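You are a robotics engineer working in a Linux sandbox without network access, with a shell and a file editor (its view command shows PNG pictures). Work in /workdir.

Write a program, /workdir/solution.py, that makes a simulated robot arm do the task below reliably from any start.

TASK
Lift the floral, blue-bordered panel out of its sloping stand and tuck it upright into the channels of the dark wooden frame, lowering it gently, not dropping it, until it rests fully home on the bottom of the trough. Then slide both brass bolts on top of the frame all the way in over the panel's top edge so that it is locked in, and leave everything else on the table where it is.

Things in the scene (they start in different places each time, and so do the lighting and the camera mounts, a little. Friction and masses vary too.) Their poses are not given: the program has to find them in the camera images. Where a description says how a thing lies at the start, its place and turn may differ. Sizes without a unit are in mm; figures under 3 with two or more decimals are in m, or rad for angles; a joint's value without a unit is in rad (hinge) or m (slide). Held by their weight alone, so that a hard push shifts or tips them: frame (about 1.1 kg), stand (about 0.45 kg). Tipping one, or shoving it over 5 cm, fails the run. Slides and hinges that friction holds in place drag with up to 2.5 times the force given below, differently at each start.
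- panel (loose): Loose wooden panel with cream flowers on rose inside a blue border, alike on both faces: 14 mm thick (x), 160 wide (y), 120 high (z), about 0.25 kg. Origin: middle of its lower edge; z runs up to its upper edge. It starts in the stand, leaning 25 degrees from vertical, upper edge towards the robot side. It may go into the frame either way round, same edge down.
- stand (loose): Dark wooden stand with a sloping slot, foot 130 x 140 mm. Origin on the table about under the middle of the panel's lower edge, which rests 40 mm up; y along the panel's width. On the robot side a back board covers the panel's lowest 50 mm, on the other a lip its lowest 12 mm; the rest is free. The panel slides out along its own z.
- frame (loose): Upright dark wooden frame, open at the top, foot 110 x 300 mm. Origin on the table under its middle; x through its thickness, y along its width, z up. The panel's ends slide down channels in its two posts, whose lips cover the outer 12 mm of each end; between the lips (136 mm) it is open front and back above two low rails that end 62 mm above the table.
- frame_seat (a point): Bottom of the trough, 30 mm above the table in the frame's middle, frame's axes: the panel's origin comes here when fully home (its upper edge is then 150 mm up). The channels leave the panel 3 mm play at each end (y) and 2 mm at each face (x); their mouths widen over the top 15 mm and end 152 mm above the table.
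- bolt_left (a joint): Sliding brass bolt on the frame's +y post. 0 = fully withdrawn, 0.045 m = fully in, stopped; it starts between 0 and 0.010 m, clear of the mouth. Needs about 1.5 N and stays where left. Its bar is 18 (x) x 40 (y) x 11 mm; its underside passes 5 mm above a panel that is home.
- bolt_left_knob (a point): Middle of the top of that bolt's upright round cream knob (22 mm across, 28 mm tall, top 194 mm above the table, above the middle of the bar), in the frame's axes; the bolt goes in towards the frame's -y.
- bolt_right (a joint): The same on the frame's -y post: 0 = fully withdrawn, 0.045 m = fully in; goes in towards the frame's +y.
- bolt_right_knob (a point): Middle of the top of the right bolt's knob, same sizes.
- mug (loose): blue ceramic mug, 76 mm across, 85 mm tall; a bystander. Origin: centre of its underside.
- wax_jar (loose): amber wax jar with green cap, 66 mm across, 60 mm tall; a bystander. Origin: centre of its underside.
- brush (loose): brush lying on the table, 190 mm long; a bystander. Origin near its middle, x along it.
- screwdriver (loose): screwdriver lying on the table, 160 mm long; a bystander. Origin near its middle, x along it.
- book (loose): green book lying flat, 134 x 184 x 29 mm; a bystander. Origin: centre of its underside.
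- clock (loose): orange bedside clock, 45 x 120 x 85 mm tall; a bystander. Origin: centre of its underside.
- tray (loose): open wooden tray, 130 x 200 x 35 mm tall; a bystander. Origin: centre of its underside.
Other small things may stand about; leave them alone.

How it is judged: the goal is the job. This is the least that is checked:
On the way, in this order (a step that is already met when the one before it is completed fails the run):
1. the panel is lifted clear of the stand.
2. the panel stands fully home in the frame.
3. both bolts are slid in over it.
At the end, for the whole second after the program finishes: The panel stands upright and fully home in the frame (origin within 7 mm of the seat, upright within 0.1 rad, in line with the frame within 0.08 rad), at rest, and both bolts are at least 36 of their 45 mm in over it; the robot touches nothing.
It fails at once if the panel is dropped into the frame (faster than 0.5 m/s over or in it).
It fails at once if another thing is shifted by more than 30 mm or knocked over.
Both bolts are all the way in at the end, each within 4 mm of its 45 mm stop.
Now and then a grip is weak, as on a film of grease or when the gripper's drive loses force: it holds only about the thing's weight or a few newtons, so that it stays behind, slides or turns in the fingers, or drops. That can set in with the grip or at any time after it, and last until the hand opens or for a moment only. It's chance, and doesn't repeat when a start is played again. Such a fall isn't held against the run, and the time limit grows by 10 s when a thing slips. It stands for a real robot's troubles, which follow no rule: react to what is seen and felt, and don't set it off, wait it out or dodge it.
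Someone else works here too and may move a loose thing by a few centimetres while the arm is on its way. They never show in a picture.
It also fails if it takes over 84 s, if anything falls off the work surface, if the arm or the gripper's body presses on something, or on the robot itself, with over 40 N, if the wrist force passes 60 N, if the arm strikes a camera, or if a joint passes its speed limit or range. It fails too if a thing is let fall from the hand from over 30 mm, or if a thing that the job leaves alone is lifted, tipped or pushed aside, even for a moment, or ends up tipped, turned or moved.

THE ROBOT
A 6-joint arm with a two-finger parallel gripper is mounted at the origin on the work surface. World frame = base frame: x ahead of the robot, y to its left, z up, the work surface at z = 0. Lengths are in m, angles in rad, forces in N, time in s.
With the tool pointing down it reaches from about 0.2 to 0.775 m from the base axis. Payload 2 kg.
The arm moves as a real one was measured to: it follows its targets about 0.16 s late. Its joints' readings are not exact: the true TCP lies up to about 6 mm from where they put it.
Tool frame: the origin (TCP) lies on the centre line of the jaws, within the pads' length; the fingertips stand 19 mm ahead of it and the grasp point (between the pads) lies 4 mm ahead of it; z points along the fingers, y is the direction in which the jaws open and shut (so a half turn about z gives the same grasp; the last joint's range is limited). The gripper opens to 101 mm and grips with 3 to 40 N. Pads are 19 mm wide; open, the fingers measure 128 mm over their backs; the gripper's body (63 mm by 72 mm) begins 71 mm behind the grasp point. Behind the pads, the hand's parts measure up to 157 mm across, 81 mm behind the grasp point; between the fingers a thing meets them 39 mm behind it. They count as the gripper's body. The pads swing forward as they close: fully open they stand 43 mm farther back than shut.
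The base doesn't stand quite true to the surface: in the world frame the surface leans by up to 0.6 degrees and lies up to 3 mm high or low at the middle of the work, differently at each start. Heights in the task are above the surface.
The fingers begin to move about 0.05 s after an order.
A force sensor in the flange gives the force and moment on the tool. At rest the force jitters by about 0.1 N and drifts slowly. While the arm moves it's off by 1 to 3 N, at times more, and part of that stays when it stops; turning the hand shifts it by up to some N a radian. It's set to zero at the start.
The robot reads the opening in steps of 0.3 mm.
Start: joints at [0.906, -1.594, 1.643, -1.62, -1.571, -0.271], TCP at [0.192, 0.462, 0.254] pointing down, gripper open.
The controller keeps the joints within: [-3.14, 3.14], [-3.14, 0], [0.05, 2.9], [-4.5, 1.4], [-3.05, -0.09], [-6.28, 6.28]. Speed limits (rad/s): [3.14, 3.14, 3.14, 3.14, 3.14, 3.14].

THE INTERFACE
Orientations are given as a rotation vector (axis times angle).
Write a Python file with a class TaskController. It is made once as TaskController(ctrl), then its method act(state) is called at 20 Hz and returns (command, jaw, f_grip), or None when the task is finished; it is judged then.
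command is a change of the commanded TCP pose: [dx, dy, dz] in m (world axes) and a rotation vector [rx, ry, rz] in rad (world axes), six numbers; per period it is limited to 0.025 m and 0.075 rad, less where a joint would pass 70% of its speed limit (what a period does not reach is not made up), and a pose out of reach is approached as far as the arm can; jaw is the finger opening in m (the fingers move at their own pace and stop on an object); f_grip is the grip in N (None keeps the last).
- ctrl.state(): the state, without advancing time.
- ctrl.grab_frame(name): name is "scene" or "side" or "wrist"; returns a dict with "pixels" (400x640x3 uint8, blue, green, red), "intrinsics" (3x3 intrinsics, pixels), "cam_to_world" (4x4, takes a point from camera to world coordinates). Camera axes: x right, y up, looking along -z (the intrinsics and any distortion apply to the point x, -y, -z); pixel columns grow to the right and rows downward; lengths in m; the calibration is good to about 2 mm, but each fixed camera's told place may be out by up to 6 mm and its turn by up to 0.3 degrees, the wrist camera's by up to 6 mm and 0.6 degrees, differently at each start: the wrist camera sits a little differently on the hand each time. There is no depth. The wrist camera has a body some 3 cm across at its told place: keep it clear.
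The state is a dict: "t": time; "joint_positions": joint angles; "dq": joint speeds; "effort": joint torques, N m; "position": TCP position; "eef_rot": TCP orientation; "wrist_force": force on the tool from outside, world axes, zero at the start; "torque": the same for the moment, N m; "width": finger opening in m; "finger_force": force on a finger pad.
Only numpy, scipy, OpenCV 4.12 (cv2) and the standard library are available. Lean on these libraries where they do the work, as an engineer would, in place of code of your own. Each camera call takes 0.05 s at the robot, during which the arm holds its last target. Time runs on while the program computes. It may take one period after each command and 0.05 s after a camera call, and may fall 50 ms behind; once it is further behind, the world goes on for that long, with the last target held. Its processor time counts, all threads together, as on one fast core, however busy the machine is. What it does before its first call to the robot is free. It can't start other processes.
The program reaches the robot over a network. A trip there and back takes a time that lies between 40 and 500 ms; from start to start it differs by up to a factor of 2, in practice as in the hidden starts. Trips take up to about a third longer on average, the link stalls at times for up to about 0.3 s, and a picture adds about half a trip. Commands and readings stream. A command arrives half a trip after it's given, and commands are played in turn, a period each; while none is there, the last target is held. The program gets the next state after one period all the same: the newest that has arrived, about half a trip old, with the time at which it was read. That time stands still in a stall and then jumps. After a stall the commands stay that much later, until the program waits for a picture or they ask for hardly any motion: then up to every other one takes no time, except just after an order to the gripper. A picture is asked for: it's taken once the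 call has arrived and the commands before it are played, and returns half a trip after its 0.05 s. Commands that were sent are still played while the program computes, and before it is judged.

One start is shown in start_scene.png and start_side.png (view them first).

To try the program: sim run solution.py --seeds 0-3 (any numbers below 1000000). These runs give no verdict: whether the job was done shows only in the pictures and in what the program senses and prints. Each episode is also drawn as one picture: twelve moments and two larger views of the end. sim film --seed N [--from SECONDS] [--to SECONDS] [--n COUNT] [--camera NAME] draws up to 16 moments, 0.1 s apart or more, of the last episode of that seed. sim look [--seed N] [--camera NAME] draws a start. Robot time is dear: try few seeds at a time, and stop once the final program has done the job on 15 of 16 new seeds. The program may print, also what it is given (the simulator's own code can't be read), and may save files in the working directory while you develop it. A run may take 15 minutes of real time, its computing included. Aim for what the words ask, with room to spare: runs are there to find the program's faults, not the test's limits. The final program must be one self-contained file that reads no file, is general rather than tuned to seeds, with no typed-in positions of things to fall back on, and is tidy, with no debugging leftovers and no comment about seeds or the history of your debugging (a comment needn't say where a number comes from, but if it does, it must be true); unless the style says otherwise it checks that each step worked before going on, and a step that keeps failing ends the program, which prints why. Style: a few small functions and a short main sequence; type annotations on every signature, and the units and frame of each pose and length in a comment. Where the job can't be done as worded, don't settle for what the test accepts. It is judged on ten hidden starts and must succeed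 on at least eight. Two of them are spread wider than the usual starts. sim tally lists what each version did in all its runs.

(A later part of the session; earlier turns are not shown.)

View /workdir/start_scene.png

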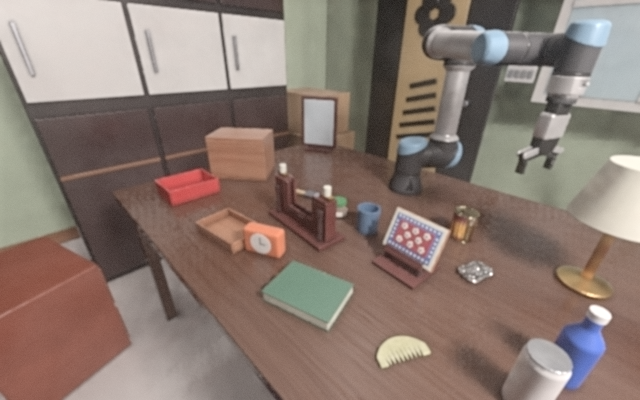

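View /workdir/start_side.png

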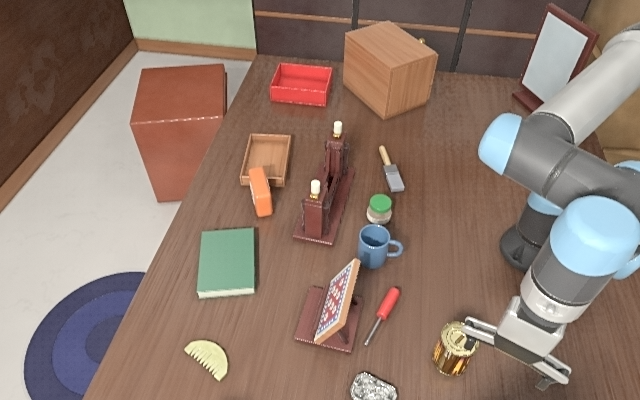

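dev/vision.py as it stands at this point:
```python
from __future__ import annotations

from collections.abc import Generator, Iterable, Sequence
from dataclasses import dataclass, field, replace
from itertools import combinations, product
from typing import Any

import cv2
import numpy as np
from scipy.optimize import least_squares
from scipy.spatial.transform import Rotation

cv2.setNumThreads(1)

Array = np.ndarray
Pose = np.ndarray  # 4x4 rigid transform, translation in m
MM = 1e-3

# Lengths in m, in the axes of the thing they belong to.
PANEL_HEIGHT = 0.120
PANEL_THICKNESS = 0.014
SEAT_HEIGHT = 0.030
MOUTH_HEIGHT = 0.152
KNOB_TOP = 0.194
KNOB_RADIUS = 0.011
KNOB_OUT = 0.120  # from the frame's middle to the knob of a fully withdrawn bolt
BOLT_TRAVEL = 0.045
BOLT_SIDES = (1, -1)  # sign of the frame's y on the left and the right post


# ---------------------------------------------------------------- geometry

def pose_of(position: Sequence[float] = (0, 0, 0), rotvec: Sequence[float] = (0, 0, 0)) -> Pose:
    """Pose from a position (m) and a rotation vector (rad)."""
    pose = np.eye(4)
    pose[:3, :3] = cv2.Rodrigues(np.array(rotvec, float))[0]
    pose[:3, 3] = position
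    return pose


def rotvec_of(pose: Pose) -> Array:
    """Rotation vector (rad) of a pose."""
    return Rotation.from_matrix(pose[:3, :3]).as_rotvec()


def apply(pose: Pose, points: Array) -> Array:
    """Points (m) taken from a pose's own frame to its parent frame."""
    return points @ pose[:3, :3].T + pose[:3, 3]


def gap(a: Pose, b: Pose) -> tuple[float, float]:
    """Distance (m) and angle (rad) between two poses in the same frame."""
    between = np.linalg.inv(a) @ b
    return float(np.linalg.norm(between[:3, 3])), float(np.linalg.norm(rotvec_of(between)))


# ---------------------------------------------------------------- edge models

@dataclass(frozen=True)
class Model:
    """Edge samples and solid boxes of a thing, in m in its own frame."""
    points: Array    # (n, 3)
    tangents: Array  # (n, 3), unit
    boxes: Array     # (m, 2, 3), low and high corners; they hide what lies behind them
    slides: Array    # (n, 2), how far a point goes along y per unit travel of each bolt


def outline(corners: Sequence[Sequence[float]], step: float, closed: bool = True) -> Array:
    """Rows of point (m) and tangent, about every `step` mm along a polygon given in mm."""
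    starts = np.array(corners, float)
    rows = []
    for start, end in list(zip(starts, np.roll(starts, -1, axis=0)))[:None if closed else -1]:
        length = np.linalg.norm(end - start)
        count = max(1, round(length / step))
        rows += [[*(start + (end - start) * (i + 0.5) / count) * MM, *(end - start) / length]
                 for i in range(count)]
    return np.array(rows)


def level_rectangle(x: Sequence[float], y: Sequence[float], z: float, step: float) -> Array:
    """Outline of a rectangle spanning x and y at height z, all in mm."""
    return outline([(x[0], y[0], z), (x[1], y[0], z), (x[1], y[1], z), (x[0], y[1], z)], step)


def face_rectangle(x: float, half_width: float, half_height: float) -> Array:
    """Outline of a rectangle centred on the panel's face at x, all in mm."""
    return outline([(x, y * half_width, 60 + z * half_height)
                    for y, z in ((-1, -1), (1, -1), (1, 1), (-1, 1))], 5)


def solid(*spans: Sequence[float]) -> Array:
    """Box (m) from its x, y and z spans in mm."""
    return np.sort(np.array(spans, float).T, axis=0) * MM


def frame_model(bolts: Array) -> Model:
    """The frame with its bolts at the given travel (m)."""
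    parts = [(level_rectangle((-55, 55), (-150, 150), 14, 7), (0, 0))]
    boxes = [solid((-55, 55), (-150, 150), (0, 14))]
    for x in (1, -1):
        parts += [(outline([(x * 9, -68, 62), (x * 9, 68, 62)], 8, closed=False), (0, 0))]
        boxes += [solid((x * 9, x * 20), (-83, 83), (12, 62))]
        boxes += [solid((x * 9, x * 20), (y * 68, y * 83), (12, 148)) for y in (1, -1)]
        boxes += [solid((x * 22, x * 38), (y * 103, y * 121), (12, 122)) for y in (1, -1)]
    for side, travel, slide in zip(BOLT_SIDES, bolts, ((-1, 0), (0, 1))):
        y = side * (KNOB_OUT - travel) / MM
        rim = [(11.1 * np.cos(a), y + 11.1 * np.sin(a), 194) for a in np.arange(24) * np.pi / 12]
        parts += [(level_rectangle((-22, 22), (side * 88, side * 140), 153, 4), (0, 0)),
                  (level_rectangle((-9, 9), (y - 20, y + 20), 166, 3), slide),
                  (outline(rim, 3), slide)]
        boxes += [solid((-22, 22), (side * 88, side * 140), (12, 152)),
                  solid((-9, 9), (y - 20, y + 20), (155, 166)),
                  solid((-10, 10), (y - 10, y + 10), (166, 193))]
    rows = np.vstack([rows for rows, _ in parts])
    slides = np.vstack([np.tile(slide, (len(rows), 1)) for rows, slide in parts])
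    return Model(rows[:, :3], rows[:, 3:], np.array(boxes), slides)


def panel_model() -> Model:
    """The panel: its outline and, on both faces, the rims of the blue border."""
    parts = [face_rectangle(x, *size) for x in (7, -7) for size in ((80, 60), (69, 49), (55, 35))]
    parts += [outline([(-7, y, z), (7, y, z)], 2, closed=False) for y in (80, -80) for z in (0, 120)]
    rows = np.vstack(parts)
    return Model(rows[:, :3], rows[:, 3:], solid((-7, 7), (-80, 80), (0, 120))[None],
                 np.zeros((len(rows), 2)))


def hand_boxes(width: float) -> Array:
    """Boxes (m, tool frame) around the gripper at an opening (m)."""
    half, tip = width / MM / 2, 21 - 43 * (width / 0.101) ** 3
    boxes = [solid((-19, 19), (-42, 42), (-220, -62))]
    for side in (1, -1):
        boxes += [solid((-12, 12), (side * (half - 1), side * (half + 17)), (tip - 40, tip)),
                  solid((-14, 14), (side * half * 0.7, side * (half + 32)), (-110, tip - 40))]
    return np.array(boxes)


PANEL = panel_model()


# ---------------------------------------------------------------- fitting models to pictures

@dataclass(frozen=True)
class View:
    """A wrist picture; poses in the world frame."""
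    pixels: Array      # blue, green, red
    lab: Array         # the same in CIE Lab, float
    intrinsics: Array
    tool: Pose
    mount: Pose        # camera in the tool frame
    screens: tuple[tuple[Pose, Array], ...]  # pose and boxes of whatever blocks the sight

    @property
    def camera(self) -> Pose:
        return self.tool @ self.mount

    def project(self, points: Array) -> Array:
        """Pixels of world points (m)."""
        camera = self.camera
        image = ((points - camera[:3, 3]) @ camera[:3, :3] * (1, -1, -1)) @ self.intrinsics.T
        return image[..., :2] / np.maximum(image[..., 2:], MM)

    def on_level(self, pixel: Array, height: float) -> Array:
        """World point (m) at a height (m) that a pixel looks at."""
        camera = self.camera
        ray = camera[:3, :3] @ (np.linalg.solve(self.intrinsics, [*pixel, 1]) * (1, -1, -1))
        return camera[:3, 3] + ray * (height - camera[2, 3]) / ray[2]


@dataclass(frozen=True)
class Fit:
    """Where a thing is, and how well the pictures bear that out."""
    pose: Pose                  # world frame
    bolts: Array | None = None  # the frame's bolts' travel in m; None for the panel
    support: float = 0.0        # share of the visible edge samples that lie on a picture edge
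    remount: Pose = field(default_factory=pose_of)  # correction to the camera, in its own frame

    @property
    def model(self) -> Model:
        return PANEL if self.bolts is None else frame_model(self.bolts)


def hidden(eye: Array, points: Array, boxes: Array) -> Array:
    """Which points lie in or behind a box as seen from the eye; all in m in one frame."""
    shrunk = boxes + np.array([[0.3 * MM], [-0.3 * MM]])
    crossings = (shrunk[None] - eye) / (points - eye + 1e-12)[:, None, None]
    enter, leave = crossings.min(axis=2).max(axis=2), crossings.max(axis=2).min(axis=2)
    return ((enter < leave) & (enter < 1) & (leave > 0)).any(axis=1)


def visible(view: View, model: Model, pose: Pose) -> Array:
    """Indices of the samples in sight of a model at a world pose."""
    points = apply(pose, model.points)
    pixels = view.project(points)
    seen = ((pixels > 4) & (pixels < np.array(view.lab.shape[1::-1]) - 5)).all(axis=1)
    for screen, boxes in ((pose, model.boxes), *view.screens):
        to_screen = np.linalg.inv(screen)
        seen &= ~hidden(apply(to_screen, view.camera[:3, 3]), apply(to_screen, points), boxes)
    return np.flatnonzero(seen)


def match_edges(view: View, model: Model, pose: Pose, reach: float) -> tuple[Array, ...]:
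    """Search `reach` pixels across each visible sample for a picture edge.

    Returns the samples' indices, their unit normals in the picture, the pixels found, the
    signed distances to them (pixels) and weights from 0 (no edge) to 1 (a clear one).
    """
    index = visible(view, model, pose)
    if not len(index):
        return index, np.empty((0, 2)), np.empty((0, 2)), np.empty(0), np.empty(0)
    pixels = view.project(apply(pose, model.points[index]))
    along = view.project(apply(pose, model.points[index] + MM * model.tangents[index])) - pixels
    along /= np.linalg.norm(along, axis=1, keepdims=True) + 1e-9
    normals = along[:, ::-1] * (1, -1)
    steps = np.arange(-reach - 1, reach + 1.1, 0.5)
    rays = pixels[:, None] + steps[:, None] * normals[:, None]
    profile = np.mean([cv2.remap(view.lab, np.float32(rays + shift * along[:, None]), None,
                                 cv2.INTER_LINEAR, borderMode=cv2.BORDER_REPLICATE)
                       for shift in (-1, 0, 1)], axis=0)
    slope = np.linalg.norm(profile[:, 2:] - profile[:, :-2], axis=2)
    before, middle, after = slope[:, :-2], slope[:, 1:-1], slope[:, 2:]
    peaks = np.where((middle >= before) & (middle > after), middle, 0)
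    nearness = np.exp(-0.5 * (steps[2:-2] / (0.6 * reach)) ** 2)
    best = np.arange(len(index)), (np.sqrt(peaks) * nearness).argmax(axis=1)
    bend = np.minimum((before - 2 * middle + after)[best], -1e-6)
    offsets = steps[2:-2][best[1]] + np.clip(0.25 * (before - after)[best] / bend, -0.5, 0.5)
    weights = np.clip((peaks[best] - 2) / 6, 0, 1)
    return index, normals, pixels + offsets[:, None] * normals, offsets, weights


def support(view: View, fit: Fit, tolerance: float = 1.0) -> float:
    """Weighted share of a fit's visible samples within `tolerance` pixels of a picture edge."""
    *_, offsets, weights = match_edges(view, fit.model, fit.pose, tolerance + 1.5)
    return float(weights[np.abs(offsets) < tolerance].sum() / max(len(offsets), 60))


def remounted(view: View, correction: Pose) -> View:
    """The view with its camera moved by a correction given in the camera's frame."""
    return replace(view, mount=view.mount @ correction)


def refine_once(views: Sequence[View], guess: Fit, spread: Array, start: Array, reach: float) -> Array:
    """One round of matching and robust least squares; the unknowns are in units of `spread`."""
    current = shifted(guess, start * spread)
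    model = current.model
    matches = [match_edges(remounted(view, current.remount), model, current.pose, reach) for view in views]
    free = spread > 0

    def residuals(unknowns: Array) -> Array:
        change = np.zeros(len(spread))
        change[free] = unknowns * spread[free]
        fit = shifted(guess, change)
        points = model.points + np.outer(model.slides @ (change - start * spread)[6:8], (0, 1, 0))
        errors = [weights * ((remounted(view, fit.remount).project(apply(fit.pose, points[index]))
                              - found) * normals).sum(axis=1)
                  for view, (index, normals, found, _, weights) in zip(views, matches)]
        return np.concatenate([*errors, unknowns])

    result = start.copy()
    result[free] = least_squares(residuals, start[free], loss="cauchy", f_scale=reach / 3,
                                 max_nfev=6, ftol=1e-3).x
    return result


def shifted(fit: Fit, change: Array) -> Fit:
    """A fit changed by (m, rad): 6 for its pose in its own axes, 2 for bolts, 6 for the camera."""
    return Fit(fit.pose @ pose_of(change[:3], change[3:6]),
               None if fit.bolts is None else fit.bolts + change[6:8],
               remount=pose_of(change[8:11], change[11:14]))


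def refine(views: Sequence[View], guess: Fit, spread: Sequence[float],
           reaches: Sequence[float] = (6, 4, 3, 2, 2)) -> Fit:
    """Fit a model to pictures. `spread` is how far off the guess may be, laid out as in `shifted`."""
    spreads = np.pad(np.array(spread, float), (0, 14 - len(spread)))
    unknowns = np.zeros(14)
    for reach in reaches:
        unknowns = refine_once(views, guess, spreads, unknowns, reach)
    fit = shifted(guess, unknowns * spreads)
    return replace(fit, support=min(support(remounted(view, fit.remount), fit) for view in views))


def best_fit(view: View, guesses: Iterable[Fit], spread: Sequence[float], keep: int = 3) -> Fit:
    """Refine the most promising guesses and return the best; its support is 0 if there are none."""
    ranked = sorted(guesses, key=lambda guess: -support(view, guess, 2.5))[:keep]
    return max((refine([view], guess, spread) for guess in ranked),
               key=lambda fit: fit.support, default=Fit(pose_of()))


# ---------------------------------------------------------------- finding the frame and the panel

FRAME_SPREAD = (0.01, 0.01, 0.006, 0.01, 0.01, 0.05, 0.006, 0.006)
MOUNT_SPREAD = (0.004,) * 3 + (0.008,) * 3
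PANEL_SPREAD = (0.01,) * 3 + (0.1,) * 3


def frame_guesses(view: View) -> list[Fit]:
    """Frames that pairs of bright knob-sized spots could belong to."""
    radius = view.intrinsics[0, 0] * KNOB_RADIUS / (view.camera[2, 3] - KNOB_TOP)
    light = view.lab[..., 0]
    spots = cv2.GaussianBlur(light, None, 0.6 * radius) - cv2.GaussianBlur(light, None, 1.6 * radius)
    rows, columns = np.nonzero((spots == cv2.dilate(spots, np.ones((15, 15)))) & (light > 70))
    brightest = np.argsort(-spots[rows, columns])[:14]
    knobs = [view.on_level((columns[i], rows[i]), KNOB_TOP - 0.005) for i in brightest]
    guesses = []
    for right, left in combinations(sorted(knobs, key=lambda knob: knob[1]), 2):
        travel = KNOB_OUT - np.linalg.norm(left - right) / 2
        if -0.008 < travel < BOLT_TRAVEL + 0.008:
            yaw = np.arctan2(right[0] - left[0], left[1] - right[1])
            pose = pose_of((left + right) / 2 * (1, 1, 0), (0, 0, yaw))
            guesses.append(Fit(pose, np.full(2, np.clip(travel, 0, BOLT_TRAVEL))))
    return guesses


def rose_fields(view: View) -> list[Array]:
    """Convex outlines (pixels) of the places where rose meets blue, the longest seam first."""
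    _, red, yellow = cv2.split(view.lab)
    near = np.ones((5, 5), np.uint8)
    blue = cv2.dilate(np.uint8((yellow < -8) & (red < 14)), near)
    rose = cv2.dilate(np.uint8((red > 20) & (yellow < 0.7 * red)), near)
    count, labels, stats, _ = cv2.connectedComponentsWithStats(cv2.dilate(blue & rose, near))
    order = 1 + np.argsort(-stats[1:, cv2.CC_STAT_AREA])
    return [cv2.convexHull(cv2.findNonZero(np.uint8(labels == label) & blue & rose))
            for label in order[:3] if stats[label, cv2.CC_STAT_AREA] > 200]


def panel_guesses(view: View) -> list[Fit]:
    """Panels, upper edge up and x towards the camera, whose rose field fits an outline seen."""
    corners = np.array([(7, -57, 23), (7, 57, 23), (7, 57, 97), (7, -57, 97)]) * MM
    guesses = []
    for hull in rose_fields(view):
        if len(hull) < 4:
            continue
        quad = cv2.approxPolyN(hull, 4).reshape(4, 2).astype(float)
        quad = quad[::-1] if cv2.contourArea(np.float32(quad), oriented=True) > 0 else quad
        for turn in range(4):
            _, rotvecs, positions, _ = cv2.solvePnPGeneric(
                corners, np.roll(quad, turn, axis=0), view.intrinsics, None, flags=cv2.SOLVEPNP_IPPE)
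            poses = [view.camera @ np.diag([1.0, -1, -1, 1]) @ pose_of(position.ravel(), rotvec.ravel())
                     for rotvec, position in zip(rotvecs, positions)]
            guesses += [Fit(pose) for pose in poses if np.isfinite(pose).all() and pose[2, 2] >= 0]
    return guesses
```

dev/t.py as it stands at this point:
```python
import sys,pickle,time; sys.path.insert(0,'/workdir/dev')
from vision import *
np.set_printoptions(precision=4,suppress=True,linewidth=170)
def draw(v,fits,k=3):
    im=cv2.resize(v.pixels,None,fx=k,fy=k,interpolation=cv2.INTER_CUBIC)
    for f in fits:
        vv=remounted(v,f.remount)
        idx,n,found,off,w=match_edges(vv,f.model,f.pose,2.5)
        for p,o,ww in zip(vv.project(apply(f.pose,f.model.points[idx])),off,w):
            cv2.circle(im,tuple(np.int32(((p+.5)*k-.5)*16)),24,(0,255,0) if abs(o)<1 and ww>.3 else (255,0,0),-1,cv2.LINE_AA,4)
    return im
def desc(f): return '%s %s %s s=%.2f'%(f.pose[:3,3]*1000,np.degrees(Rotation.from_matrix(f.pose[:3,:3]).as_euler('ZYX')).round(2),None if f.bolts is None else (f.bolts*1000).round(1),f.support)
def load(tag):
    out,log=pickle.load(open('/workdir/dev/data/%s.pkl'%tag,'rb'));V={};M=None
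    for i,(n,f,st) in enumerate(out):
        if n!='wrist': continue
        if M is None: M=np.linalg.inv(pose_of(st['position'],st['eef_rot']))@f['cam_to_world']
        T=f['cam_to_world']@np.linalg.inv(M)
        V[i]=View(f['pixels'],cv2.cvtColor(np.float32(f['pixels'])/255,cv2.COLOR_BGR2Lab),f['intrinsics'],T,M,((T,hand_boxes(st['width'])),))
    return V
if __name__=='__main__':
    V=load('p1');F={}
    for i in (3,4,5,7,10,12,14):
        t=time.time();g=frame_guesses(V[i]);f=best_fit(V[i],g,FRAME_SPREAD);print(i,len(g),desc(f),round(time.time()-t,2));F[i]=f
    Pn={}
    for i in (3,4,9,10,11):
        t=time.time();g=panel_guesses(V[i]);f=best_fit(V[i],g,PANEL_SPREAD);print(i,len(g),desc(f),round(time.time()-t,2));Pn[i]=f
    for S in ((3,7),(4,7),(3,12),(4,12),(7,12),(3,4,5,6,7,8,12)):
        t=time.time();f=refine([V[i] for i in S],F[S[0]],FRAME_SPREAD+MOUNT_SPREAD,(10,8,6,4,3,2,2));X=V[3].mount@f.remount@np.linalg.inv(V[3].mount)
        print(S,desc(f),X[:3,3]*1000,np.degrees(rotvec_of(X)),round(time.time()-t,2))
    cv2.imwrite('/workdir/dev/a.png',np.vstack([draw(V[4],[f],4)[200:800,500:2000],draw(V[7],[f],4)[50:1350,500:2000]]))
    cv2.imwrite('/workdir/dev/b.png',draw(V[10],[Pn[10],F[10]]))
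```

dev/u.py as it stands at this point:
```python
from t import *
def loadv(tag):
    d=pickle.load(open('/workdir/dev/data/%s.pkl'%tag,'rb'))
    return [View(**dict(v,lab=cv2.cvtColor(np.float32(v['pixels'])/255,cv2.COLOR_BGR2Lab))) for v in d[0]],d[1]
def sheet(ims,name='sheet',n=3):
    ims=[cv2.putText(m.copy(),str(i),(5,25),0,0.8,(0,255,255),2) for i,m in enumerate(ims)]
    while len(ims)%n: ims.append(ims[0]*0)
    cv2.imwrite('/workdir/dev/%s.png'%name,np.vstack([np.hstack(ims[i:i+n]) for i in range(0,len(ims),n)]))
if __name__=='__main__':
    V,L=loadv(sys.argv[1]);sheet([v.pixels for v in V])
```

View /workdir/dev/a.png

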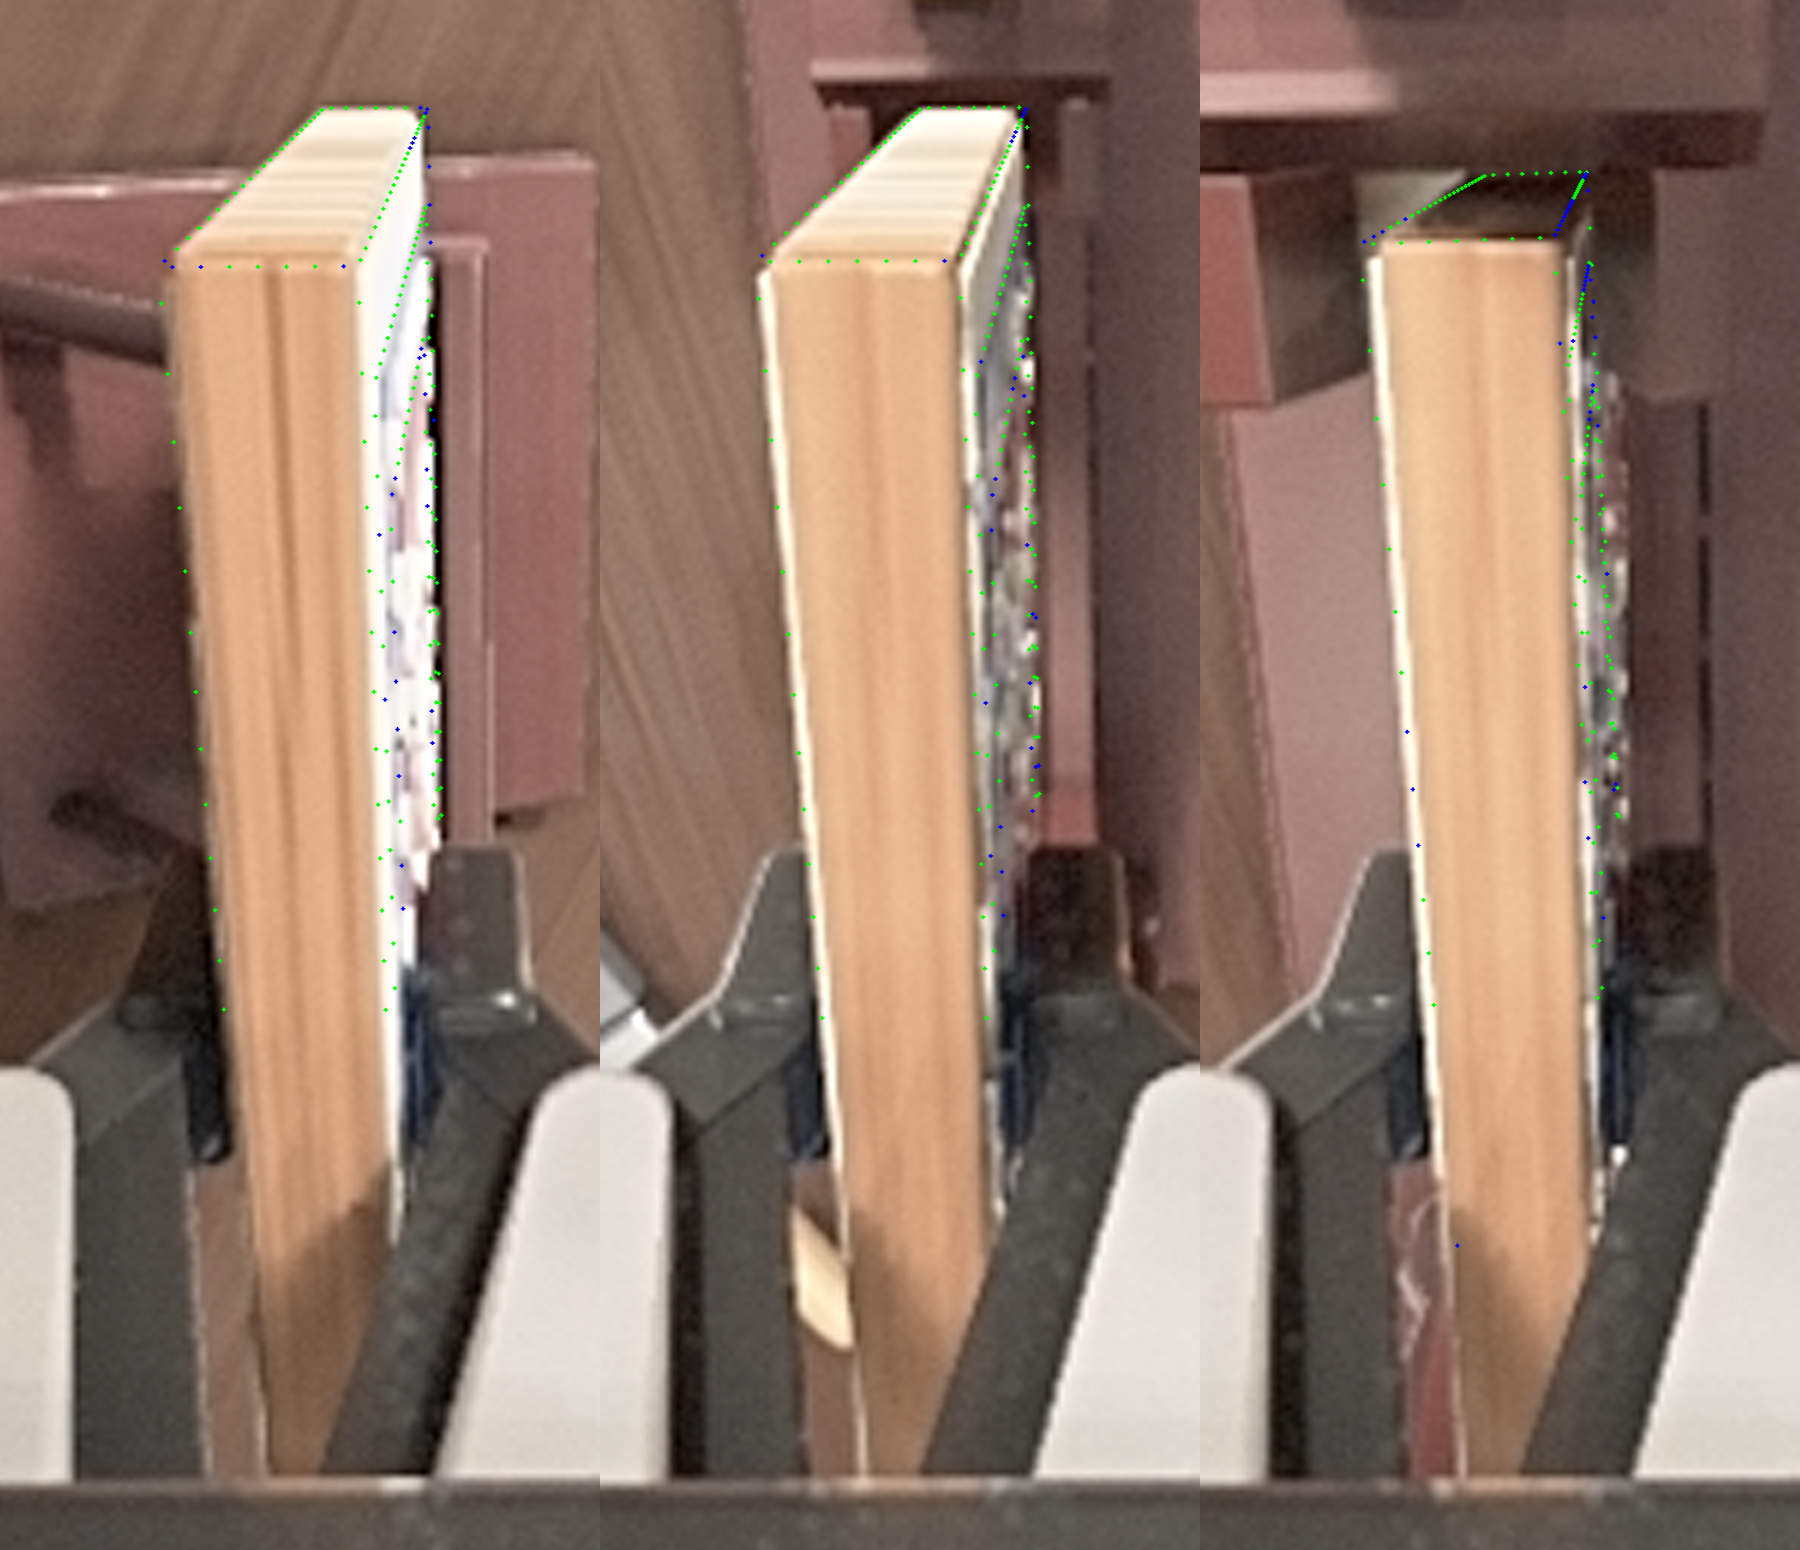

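```bash
cd /workdir; cat > solution.py <<'E'
"""Lift the floral panel out of its stand, lower it into the frame and slide both bolts over it.

Everything is measured with the wrist camera, by fitting edge models of the frame and the panel
to its pictures. Lengths are in m, angles in rad and forces in N unless a comment says mm. A pose
is a 4x4 matrix, in the world frame unless a comment names another.
"""
from __future__ import annotations

from collections.abc import Callable, Generator, Iterable, Sequence
from dataclasses import dataclass, field, replace
from itertools import combinations, product
from typing import Any

import cv2
import numpy as np
from scipy.linalg import eigvalsh, inv
from scipy.optimize import least_squares
from scipy.spatial.transform import Rotation

cv2.setNumThreads(1)

Array = np.ndarray
Pose = np.ndarray
MM = 1e-3

# Sizes in m; heights are above the table, in the frame's axes.
PANEL_HEIGHT = 0.120
PANEL_THICKNESS = 0.014
SEAT_HEIGHT = 0.030
MOUTH_HEIGHT = 0.152
KNOB_TOP = 0.194
KNOB_RADIUS = 0.011
KNOB_OUT = 0.120  # along y, from the frame's middle to the knob of a fully withdrawn bolt
BOLT_TRAVEL = 0.045
BOLT_SIDES = (1, -1)  # sign of the frame's y on the left and the right post


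# ---------------------------------------------------------------- geometry

def pose_of(position: Sequence[float] = (0, 0, 0), rotvec: Sequence[float] = (0, 0, 0)) -> Pose:
    """Pose from a position (m) and a rotation vector (rad)."""
    pose = np.eye(4)
    pose[:3, :3] = cv2.Rodrigues(np.array(rotvec, float))[0]
    pose[:3, 3] = position
    return pose


def shift(x: float = 0, y: float = 0, z: float = 0) -> Pose:
    """Pure translation (m)."""
    return pose_of((x, y, z))


def rotvec_of(pose: Pose) -> Array:
    """Rotation vector (rad) of a pose."""
    return Rotation.from_matrix(pose[:3, :3]).as_rotvec()


def apply(pose: Pose, points: Array) -> Array:
    """Points (m) taken from a pose's own frame to its parent frame."""
    return points @ pose[:3, :3].T + pose[:3, 3]


def gap(a: Pose, b: Pose) -> tuple[float, float]:
    """Distance (m) and angle (rad) between two poses in the same frame."""
    between = inv(a) @ b
    return float(np.linalg.norm(between[:3, 3])), float(np.linalg.norm(rotvec_of(between)))


# ---------------------------------------------------------------- edge models

@dataclass(frozen=True)
class Model:
    """Edge samples and solid boxes of a thing, in m in its own frame."""
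    points: Array    # (n, 3)
    tangents: Array  # (n, 3), unit
    slides: Array    # (n, 2), how far a point goes along y per unit travel of each bolt
    boxes: Array     # (m, 2, 3), low and high corners; they hide what lies behind them


def outline(corners: Sequence[Sequence[float]], step: float, slide: Sequence[int] = (0, 0)) -> Array:
    """Rows of point (m), tangent and slide, about every `step` mm along a polyline given in mm."""
    rows = []
    for start, end in zip(np.array(corners[:-1], float), np.array(corners[1:], float)):
        length = np.linalg.norm(end - start)
        count = max(1, round(length / step))
        points = np.linspace(start, end, 2 * count + 1)[1::2] * MM
        rows.append(np.c_[points, np.tile([*(end - start) / length, *slide], (count, 1))])
    return np.vstack(rows)


def rectangle(centre: Sequence[float], half_a: Sequence[float], half_b: Sequence[float]) -> Array:
    """Closed polyline round a rectangle, from its centre and two half sides, in their units."""
    return centre + np.array([(-1, -1), (1, -1), (1, 1), (-1, 1), (-1, -1)]) @ [half_a, half_b]


def solid(*spans: Sequence[float]) -> Array:
    """Box (m) from its x, y and z spans in mm."""
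    return np.sort(np.array(spans, float).T, axis=0) * MM


def model_of(outlines: Sequence[Array], boxes: Sequence[Array]) -> Model:
    return Model(*np.hsplit(np.vstack(outlines), (3, 6)), np.array(boxes))


def frame_model() -> Model:
    """The frame with its bolts withdrawn; the figures are in mm in its own axes."""
    edges = [outline(rectangle((0, 0, 14), (55, 0, 0), (0, 150, 0)), 6)]  # foot
    boxes = [solid((-55, 55), (-150, 150), (0, 14))]
    for x in (1, -1):
        edges += [outline([(x * 9, -68, 62), (x * 9, 68, 62)], 8)]  # rail
        boxes += [solid((x * 9, x * 20), (-83, 83), (14, 62))]
        boxes += [solid((x * 9, x * 20), (y * 68, y * 83), (14, 148)) for y in (1, -1)]  # lips
        boxes += [solid((x * 22, x * 38), (y * 103, y * 121), (14, 122)) for y in (1, -1)]  # pillars
    for y, slide in zip(BOLT_SIDES, ((-1, 0), (0, 1))):
        rim = [(11 * np.cos(a), y * 120 + 11 * np.sin(a), 194) for a in np.linspace(0, 2 * np.pi, 25)]
        edges += [outline(rectangle((0, y * 114, 153), (22, 0, 0), (0, 26, 0)), 4),  # post
                  outline(rectangle((0, y * 120, 166), (9, 0, 0), (0, 20, 0)), 3, slide),  # bar
                  outline(rim, 3, slide)]  # knob
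        boxes += [solid((-22, 22), (y * 88, y * 140), (14, 153))]
    return model_of(edges, boxes)


def with_bolts(model: Model, bolts: Array) -> Model:
    """The frame's model with its bolts slid in by the given travel (m)."""
    boxes = list(model.boxes)
    for side, travel in zip(BOLT_SIDES, bolts):
        y = side * (KNOB_OUT - travel) / MM
        boxes += [solid((-9, 9), (y - 20, y + 20), (155, 166)),
                  solid((-10, 10), (y - 10, y + 10), (166, 193))]
    points = model.points + np.outer(model.slides @ bolts, (0, 1, 0))
    return replace(model, points=points, boxes=np.array(boxes))


def panel_model(half_sizes: Sequence[tuple[float, float]]) -> Model:
    """The panel, with rectangles of these half widths and heights (mm) on both faces."""
    edges = [outline(rectangle((x, 0, 60), (0, y, 0), (0, 0, z)), 4)
             for x, (y, z) in product((7, -7), half_sizes)]
    edges += [outline([(-6, y, z), (6, y, z)], 1.5) for y, z in product((80, -80), (0, 120))]
    return model_of(edges, [solid((-7, 7), (-80, 80), (0, 120))])


def hand_boxes(width: float) -> Array:
    """Boxes (m, tool frame) round the gripper's body, fingers and links at an opening (m)."""
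    half, tip = width / MM / 2, 21 - 43 * (width / 0.101) ** 3
    boxes = [solid((-19, 19), (-42, 42), (-220, -62))]
    for y in (1, -1):
        boxes += [solid((-12, 12), (y * (half - 1), y * (half + 17)), (tip - 40, tip)),
                  solid((-14, 14), (y * half * 0.7, y * (half + 32)), (-110, tip - 40))]
    return np.array(boxes)


FRAME = frame_model()
PANEL_FACE = panel_model([(80, 60), (69, 49), (55, 35)])  # outline and both rims of the blue border
PANEL_EDGE = panel_model([(80, 60)])  # seen edge-on, the raised pattern only misleads


# ---------------------------------------------------------------- fitting models to pictures

@dataclass(frozen=True)
class View:
    """A wrist picture."""
    lab: Array  # CIE Lab
    intrinsics: Array
    tool: Pose
    mount: Pose  # the camera in the tool frame
    screens: tuple[tuple[Pose, Array], ...]  # pose and boxes of whatever blocks the sight

    @property
    def camera(self) -> Pose:
        return self.tool @ self.mount

    def behind(self, fit: Fit) -> View:
        """The view with one more thing in the way."""
        return replace(self, screens=(*self.screens, (fit.pose, fit.shape.boxes)))

    def remounted(self, correction: Pose) -> View:
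        """The view with its camera moved by a correction in the camera's own frame."""
        return replace(self, mount=self.mount @ correction)

    def project(self, points: Array) -> Array:
        """Pixels of world points (m)."""
        camera = self.camera
        image = ((points - camera[:3, 3]) @ camera[:3, :3] * (1, -1, -1)) @ self.intrinsics.T
        return image[:, :2] / np.maximum(image[:, 2:], MM)

    def on_level(self, pixel: Sequence[float], height: float) -> Array:
        """World point (m) at a world height (m) that a pixel looks at."""
        camera = self.camera
        ray = camera[:3, :3] @ (inv(self.intrinsics) @ [*pixel, 1] * (1, -1, -1))
        return camera[:3, 3] + ray * (height - camera[2, 3]) / ray[2]


@dataclass(frozen=True)
class Fit:
    """Where a thing is, and how well the pictures bear that out."""
    model: Model
    pose: Pose
    bolts: Array = field(default_factory=lambda: np.zeros(2))  # the frame's bolts' travel, m
    remount: Pose = field(default_factory=pose_of)  # correction to the camera, in its own frame
    support: float = 0.0  # 0 to 1

    @property
    def shape(self) -> Model:
        return with_bolts(self.model, self.bolts) if self.model is FRAME else self.model

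    def changed(self, change: Array) -> Fit:
        """Changed by 14 figures (m, rad): 6 for the pose in its own axes, 2 bolts, 6 for the camera."""
        return Fit(self.model, self.pose @ pose_of(change[:3], change[3:6]), self.bolts + change[6:8],
                   self.remount @ pose_of(change[8:11], change[11:]))


@dataclass(frozen=True)
class Matches:
    """The picture edges found near a model's visible samples, in pixels."""
    index: Array    # of the samples
    normals: Array  # unit, across the model's edge
    found: Array    # where the picture's edge is
    offsets: Array  # how far that is from the sample
    clarity: Array  # 0 for no edge to 1 for a clear one
    weights: Array  # 0 for an edge that points at the camera to 1 for one seen square


def hidden(eye: Array, points: Array, boxes: Array) -> Array:
    """Which points lie in or behind a box as seen from the eye; all in m in one frame."""
    rays = (points - eye + 1e-12).T[:, None]
    low, high = (((boxes[:, side] + inset - eye).T[..., None] / rays)
                 for side, inset in ((0, 0.3 * MM), (1, -0.3 * MM)))
    enter, leave = np.minimum(low, high).max(axis=0), np.maximum(low, high).min(axis=0)
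    return ((enter < leave) & (enter < 1) & (leave > 0)).any(axis=0)


def visible(view: View, shape: Model, pose: Pose) -> Array:
    """Indices of the samples in sight of a model at a pose."""
    points = apply(pose, shape.points)
    pixels = view.project(points)
    seen = ((pixels > 4) & (pixels < np.array(view.lab.shape[1::-1]) - 5)).all(axis=1)
    for screen, boxes in ((pose, shape.boxes), *view.screens):
        to_screen = inv(screen)
        seen &= ~hidden(apply(to_screen, view.camera[:3, 3]), apply(to_screen, points), boxes)
    return np.flatnonzero(seen)


def strongest_steps(profiles: Array, steps: Array) -> tuple[Array, Array]:
    """Place (pixels) and size (Lab per pixel) of the clearest, nearest step in each colour profile."""
    slope = np.linalg.norm(profiles[:, 2:] - profiles[:, :-2], axis=2)
    before, middle, after = slope[:, :-2], slope[:, 1:-1], slope[:, 2:]
    peaks = np.where((middle >= before) & (middle > after), middle, 0)
    places = steps[2:-2]
    nearness = np.exp(-(places / places[-1]) ** 2)
    best = np.arange(len(peaks)), (np.sqrt(peaks) * nearness).argmax(axis=1)
    bend = np.minimum((before - 2 * middle + after)[best], -1e-6)
    return places[best[1]] + np.clip(0.25 * (before - after)[best] / bend, -0.5, 0.5), peaks[best]


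def match_edges(view: View, fit: Fit, reach: float) -> Matches:
    """Search `reach` pixels to both sides of each visible sample for a picture edge."""
    view, shape = view.remounted(fit.remount), fit.shape
    points, tangents = apply(fit.pose, shape.points), shape.tangents @ fit.pose[:3, :3].T
    index = visible(view, shape, fit.pose)
    if not len(index):
        return Matches(index, *np.empty((2, 0, 2)), *np.empty((3, 0)))
    pixels = view.project(points[index])
    along = view.project(points[index] + MM * tangents[index]) - pixels
    along /= np.linalg.norm(along, axis=1, keepdims=True) + 1e-9
    normals = along[:, ::-1] * (1, -1)
    steps = np.arange(-reach - 1, reach + 1.1, 0.5)
    across = pixels[:, None] + steps[:, None] * normals[:, None]
    profiles = np.mean([cv2.remap(view.lab, np.float32(across + side * along[:, None]), None,
                                  cv2.INTER_LINEAR, borderMode=cv2.BORDER_REPLICATE)
                        for side in (-1, 0, 1)], axis=0)
    offsets, sizes = strongest_steps(profiles, steps)
    sight = points[index] - view.camera[:3, 3]
    weights = np.linalg.norm(np.cross(sight, tangents[index]), axis=1) / np.linalg.norm(sight, axis=1)
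    return Matches(index, normals, pixels + offsets[:, None] * normals, np.abs(offsets),
                   np.clip((sizes - 2) / 4, 0, 1), weights)


def support(view: View, fit: Fit, tolerance: float = 1.2) -> float:
    """Share of a fit's edges within `tolerance` pixels of picture edges, in the worst direction."""
    found = match_edges(view, fit, round(tolerance + 1))
    hits = found.weights * found.clarity * (found.offsets < tolerance)
    matched, total = (found.normals.T * weights @ found.normals for weights in (hits, found.weights))
    return float(eigvalsh(matched, total + np.eye(2))[0])


def solve_round(views: Sequence[View], guess: Fit, spread: Array, start: Array, reach: float) -> Array:
    """Match edges once and return the change to the guess that fits them best."""
    matches = [match_edges(view, guess.changed(start), reach) for view in views]
    free = np.eye(len(spread))[spread > 0] * spread

    def residuals(unknowns: Array) -> Array:
        fit = guess.changed(unknowns @ free)
        points = apply(fit.pose, fit.model.points + np.outer(fit.model.slides @ fit.bolts, (0, 1, 0)))
        errors = [np.sqrt(m.weights) * m.clarity
                  * ((view.remounted(fit.remount).project(points[m.index]) - m.found) * m.normals).sum(1)
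                  for view, m in zip(views, matches)]
        return np.concatenate([*errors, unknowns])

    return least_squares(residuals, start[spread > 0] / spread[spread > 0], loss="soft_l1",
                         f_scale=reach / 4, max_nfev=5, ftol=1e-3).x @ free


def refine(views: Sequence[View], guess: Fit, spread: Sequence[float],
           reaches: Sequence[float] = (7, 5, 4, 3, 2, 2)) -> Fit:
    """Fit a model to pictures. `spread` is how far off the guess may be, as in Fit.changed."""
    spreads, change = np.pad(np.array(spread, float), (0, 14 - len(spread))), np.zeros(14)
    for reach in reaches:
        change = solve_round(views, guess, spreads, change, reach)
    fit = guess.changed(change)
    return replace(fit, support=min(support(view, fit) for view in views))


def best_fit(view: View, guesses: Iterable[Fit], spread: Sequence[float], keep: int = 3) -> Fit:
    """Refine the most promising guesses and return the best; its support is 0 if there are none."""
    ranked = sorted(guesses, key=lambda guess: -support(view, guess, 2.5))[:keep]
    return max((refine([view], guess, spread) for guess in ranked),
               key=lambda fit: fit.support, default=Fit(PANEL_EDGE, pose_of()))


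# ---------------------------------------------------------------- first guesses from a picture

def frame_guesses(view: View, level: float) -> list[Fit]:
    """Frames, on a table at a world height (m), whose knobs could be pairs of bright spots."""
    radius = view.intrinsics[0, 0] * KNOB_RADIUS / (view.camera[2, 3] - KNOB_TOP)  # pixels
    light = view.lab[..., 0]
    spots = cv2.GaussianBlur(light, None, 0.6 * radius) - cv2.GaussianBlur(light, None, 1.6 * radius)
    rows, columns = np.nonzero((spots == cv2.dilate(spots, np.ones((15, 15)))) & (light > 70))
    brightest = np.argsort(-spots[rows, columns])[:14]
    knobs = [view.on_level((columns[i], rows[i]), level + KNOB_TOP - 0.007) for i in brightest]
    guesses = []
    for right, left in combinations(sorted(knobs, key=lambda knob: knob[1]), 2):
        travel = KNOB_OUT - np.linalg.norm(left - right) / 2
        yaw = np.arctan2(right[0] - left[0], left[1] - right[1])
        if -0.01 < travel < BOLT_TRAVEL + 0.01:
            pose = pose_of((*(left + right)[:2] / 2, level), (0, 0, yaw))
            guesses += [Fit(FRAME, pose @ shift(y=y), np.clip(travel + np.array([y, -y]), 0, BOLT_TRAVEL))
                        for y in (-0.004, 0, 0.004)]
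    return guesses


def rose_fields(view: View) -> list[Array]:
    """Convex outlines (pixels) of the places where rose meets blue, the longest seam first."""
    _, red, yellow = cv2.split(view.lab)
    near = np.ones((5, 5), np.uint8)
    seam = (cv2.dilate(np.uint8((yellow < -8) & (red < 14)), near)
            & cv2.dilate(np.uint8((red > 20) & (yellow < 0.7 * red)), near))
    _, labels, stats, _ = cv2.connectedComponentsWithStats(cv2.dilate(seam, near))
    areas = stats[:, cv2.CC_STAT_AREA]
    return [cv2.convexHull(cv2.findNonZero(seam * (labels == label)))
            for label in 1 + np.argsort(-areas[1:])[:3] if areas[label] > 200]


def panel_guesses(view: View) -> list[Fit]:
    """Panels, z upwards and x towards the camera, whose rose field fits an outline seen."""
    corners = rectangle((7, 0, 60), (0, 56, 0), (0, 0, 36))[:4] * MM
    guesses = []
    for hull in (hull for hull in rose_fields(view) if len(hull) >= 4):
        quad = np.float32(cv2.approxPolyN(hull, 4)).reshape(4, 2)
        quad = quad[::-1] if cv2.contourArea(quad, oriented=True) > 0 else quad
        for turn in range(4):
            _, rotvecs, positions, _ = cv2.solvePnPGeneric(
                corners, np.roll(quad, turn, axis=0), view.intrinsics, None, flags=cv2.SOLVEPNP_IPPE)
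            poses = [view.camera @ np.diag([1.0, -1, -1, 1]) @ pose_of(position.ravel(), rotvec.ravel())
                     for rotvec, position in zip(rotvecs, positions)]
            guesses += [Fit(PANEL_FACE, pose) for pose in poses
                        if np.isfinite(pose).all() and pose[2, 2] >= 0]
    return guesses
E
cd dev; cat > t.py <<'E'
import sys,pickle,time; sys.path.insert(0,'/workdir')
from solution import *
np.set_printoptions(precision=4,suppress=True,linewidth=170)
def pix(v): return np.uint8(np.clip(cv2.cvtColor(v.lab,cv2.COLOR_Lab2BGR)*255+.5,0,255))
def draw(v,fits,k=3):
    im=cv2.resize(pix(v),None,fx=k,fy=k,interpolation=cv2.INTER_CUBIC)
    for f in fits:
        m=match_edges(v,f,2)
        for p,o,ww in zip(v.remounted(f.remount).project(apply(f.pose,f.shape.points[m.index])),m.offsets,m.clarity):
            cv2.circle(im,tuple(np.int32(((p+.5)*k-.5)*16)),24 if k>2 else 12,(0,255,0) if abs(o)<1.2 and ww>.3 else (255,0,0),-1,cv2.LINE_AA,4)
    return im
def desc(f): return '%s %s %s s=%.2f'%((f.pose[:3,3]*1000).round(1),np.degrees(Rotation.from_matrix(f.pose[:3,:3]).as_euler('ZYX')).round(2),(f.bolts*1000).round(1) if f.model is FRAME else '',f.support)
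def loadv(tag):
    d=pickle.load(open('/workdir/dev/data/%s.pkl'%tag,'rb'));V=[]
    for v in d[0]:
        v=dict(v);p=v.pop('pixels');v['lab']=cv2.cvtColor(np.float32(p)/255,cv2.COLOR_BGR2Lab);V.append(View(**v))
    return V,d[1]
def sheet(ims,name='sheet',n=3):
    ims=[cv2.putText(m.copy(),str(i),(5,25),0,0.8,(0,255,255),2) for i,m in enumerate(ims)]
    while len(ims)%n: ims.append(ims[0]*0)
    cv2.imwrite('/workdir/dev/%s.png'%name,np.vstack([np.hstack(ims[i:i+n]) for i in range(0,len(ims),n)]))
E
cat > t4.py <<'E'
from t import *
V,L=loadv('p2')
FS=(0.01, 0.01, 0.006, 0.01, 0.01, 0.05, 0.006, 0.006);MS=(0.004,) * 3 + (0.008,) * 3
F={}
for i in (0,1,2,11,12):
    t=time.time();g=frame_guesses(V[i],0);F[i]=f=best_fit(V[i],g,FS);print(i,len(g),desc(f),round(time.time()-t,2))
for i in (0,1,2):
    t=time.time();f=refine(V[:3],F[i],FS+MS,(12,9,7,5,4,3,2,2));X=V[0].mount@f.remount@inv(V[0].mount);print(desc(f),X[:3,3]*1000,np.degrees(rotvec_of(X)),round(time.time()-t,2))
f=replace(f,remount=pose_of())
G=shift(z=.096)@pose_of(rotvec=(0,0,np.pi/2))@pose_of(rotvec=(np.pi,0,0))
rng=np.random.default_rng(0)
for i in (0,3): 
    p=best_fit(V[i],panel_guesses(V[i]),(.01,)*3+(.1,)*3);print(desc(p))
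print('pregrasp')
for d in ((0,0,0),(0,.003,0),(.002,0,0),(0,.01,0),(0,.025,0),(.01,0,0),(.025,0,0)):
    print(d,desc(refine([V[4]],Fit(PANEL_EDGE,p.pose@shift(*d)),(.003,.003,.001,.002,.002,.005),(4,3,2))))
print('held')
for i in (6,7,8):
  for z in (0,-.008,.008):
    h=refine([V[i]],Fit(PANEL_EDGE,V[i].tool@inv(G)@shift(z=z)),(.001,.003,.01,.05,.003,.005)); print(desc(replace(h,pose=G@inv(V[i].tool)@h.pose)))
print('track')
v=V[8].behind(h)
for d in ((0,0,0),(0,.003,0),(0,-.004,0),(.003,0,0),(0,.01,0),(0,.025,0),(0,-.025,0),(.01,0,0),(.025,0,0),(-.02,.02,0)):
    print(d,desc(refine([v],replace(f,pose=f.pose@shift(*d)),(.005,.005,.001,.002,.002,.02))))
E
OMP_NUM_THREADS=1 python3 t4.py
```

```text
0 66 [536.9 -87.4   5.8] [-11.49  -0.08   0.86] [0.1 8.4] s=0.85 0.26
1 36 [530.4 -89.7   8.1] [-11.42   0.34   0.57] [0.4 8.4] s=0.92 0.2
2 75 [535.7 -92.5   5.1] [-11.46  -0.04   0.19] [0.3 7. ] s=0.83 0.29
11 117 [537.7 -87.2   1.4] [-12.61  -1.08   0.25] [ 0.1 18.5] s=0.84 0.34
12 129 [538.8 -81.8   0.3] [-12.35  -1.03   0.51] [45.6 42.9] s=0.82 0.39
[536.5 -88.8   5.2] [-12.4   -0.34   0.43] [0.3 7.3] s=0.83 [ 2.5758 -1.6131  0.3535] [-0.3436  0.3007  0.9298] 0.13
[536.5 -88.8   6. ] [-12.39  -0.33   0.41] [0.3 7.3] s=0.82 [ 2.5859 -1.6298 -0.4509] [-0.3437  0.2952  0.9314] 0.14
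[536.5 -88.9   4.9] [-12.39  -0.34   0.39] [0.3 7.3] s=0.83 [ 2.5839 -1.6885  0.5879] [-0.3558  0.2922  0.9283] 0.13
[502.7 320.2  51. ] [ 31.12 -26.38  -0.38]  s=0.89
[506.1 321.5  44.1] [ 29.55 -26.05   0.26]  s=0.88
pregrasp
(0, 0, 0) [508.9 322.8  45.9] [ 29.66 -26.29   0.22]  s=0.87
(0, 0.003, 0) [508.7 322.9  46.1] [ 29.63 -26.27   0.31]  s=0.92
(0.002, 0, 0) [509.  322.8  45.8] [ 29.7  -26.28   0.21]  s=0.87
(0, 0.01, 0) [503.4 332.7  45.6] [ 29.57 -26.29   0.25]  s=0.00
(0, 0.025, 0) [496.2 345.3  45.6] [ 29.53 -26.3    0.27]  s=0.01
(0.01, 0, 0) [514.5 325.8  49.3] [ 29.61 -25.97   0.27]  s=0.53
(0.025, 0, 0) [525.8 331.8  55. ] [ 29.48 -25.96   0.3 ]  s=0.39
held
[2.2 4.4 0.7] [-0.69 -1.08  2.01]  s=0.89
[2.3 4.3 1.4] [-0.59 -1.07  1.51]  s=0.85
[2.2 4.4 0.8] [-0.7  -1.07  2.01]  s=0.89
[ 2.3  4.9 12.8] [-0.39 -0.12  1.79]  s=0.89
[ 2.3  4.9 13.3] [-0.42 -0.11  1.57]  s=0.89
[ 2.4  4.9 12.8] [-0.39 -0.13  1.79]  s=0.89
[ 2.5  4.9 12.9] [-0.4  -0.22  1.56]  s=0.84
[ 2.5  4.9 13. ] [-0.41 -0.23  1.56]  s=0.84
[ 2.5  4.9 12.7] [-0.37 -0.21  1.8 ]  s=0.88
track
(0, 0, 0) [536.6 -89.    4.7] [-12.4   -0.28   0.39] [0.3 7.3] s=0.86
(0, 0.003, 0) [536.6 -89.    4.7] [-12.41  -0.28   0.39] [0.3 7.3] s=0.86
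(0, -0.004, 0) [536.6 -89.    4.7] [-12.4   -0.28   0.39] [0.3 7.3] s=0.86
(0.003, 0, 0) [536.6 -89.    4.7] [-12.4   -0.28   0.39] [0.3 7.3] s=0.86
(0, 0.01, 0) [539.1 -77.2   5.1] [-12.43  -0.3    0.38] [0.3 7.3] s=0.33
(0, 0.025, 0) [541.9 -64.6   5.8] [-12.36  -0.28   0.39] [0.3 7.3] s=0.21
(0, -0.025, 0) [ 530.7 -116.     4.3] [-12.43  -0.32   0.35] [0.3 7.3] s=0.29
(0.01, 0, 0) [546.1 -91.1   4.7] [-13.78  -0.38   0.44] [0.3 7.3] s=0.31
(0.025, 0, 0) [563.9 -94.2   5.2] [-10.86  -1.24   0.38] [0.3 7.3] s=0.18
(-0.02, 0.02, 0) [524.8 -63.4   5.1] [-12.93  -0.34   0.39] [0.3 7.3] s=0.10
```

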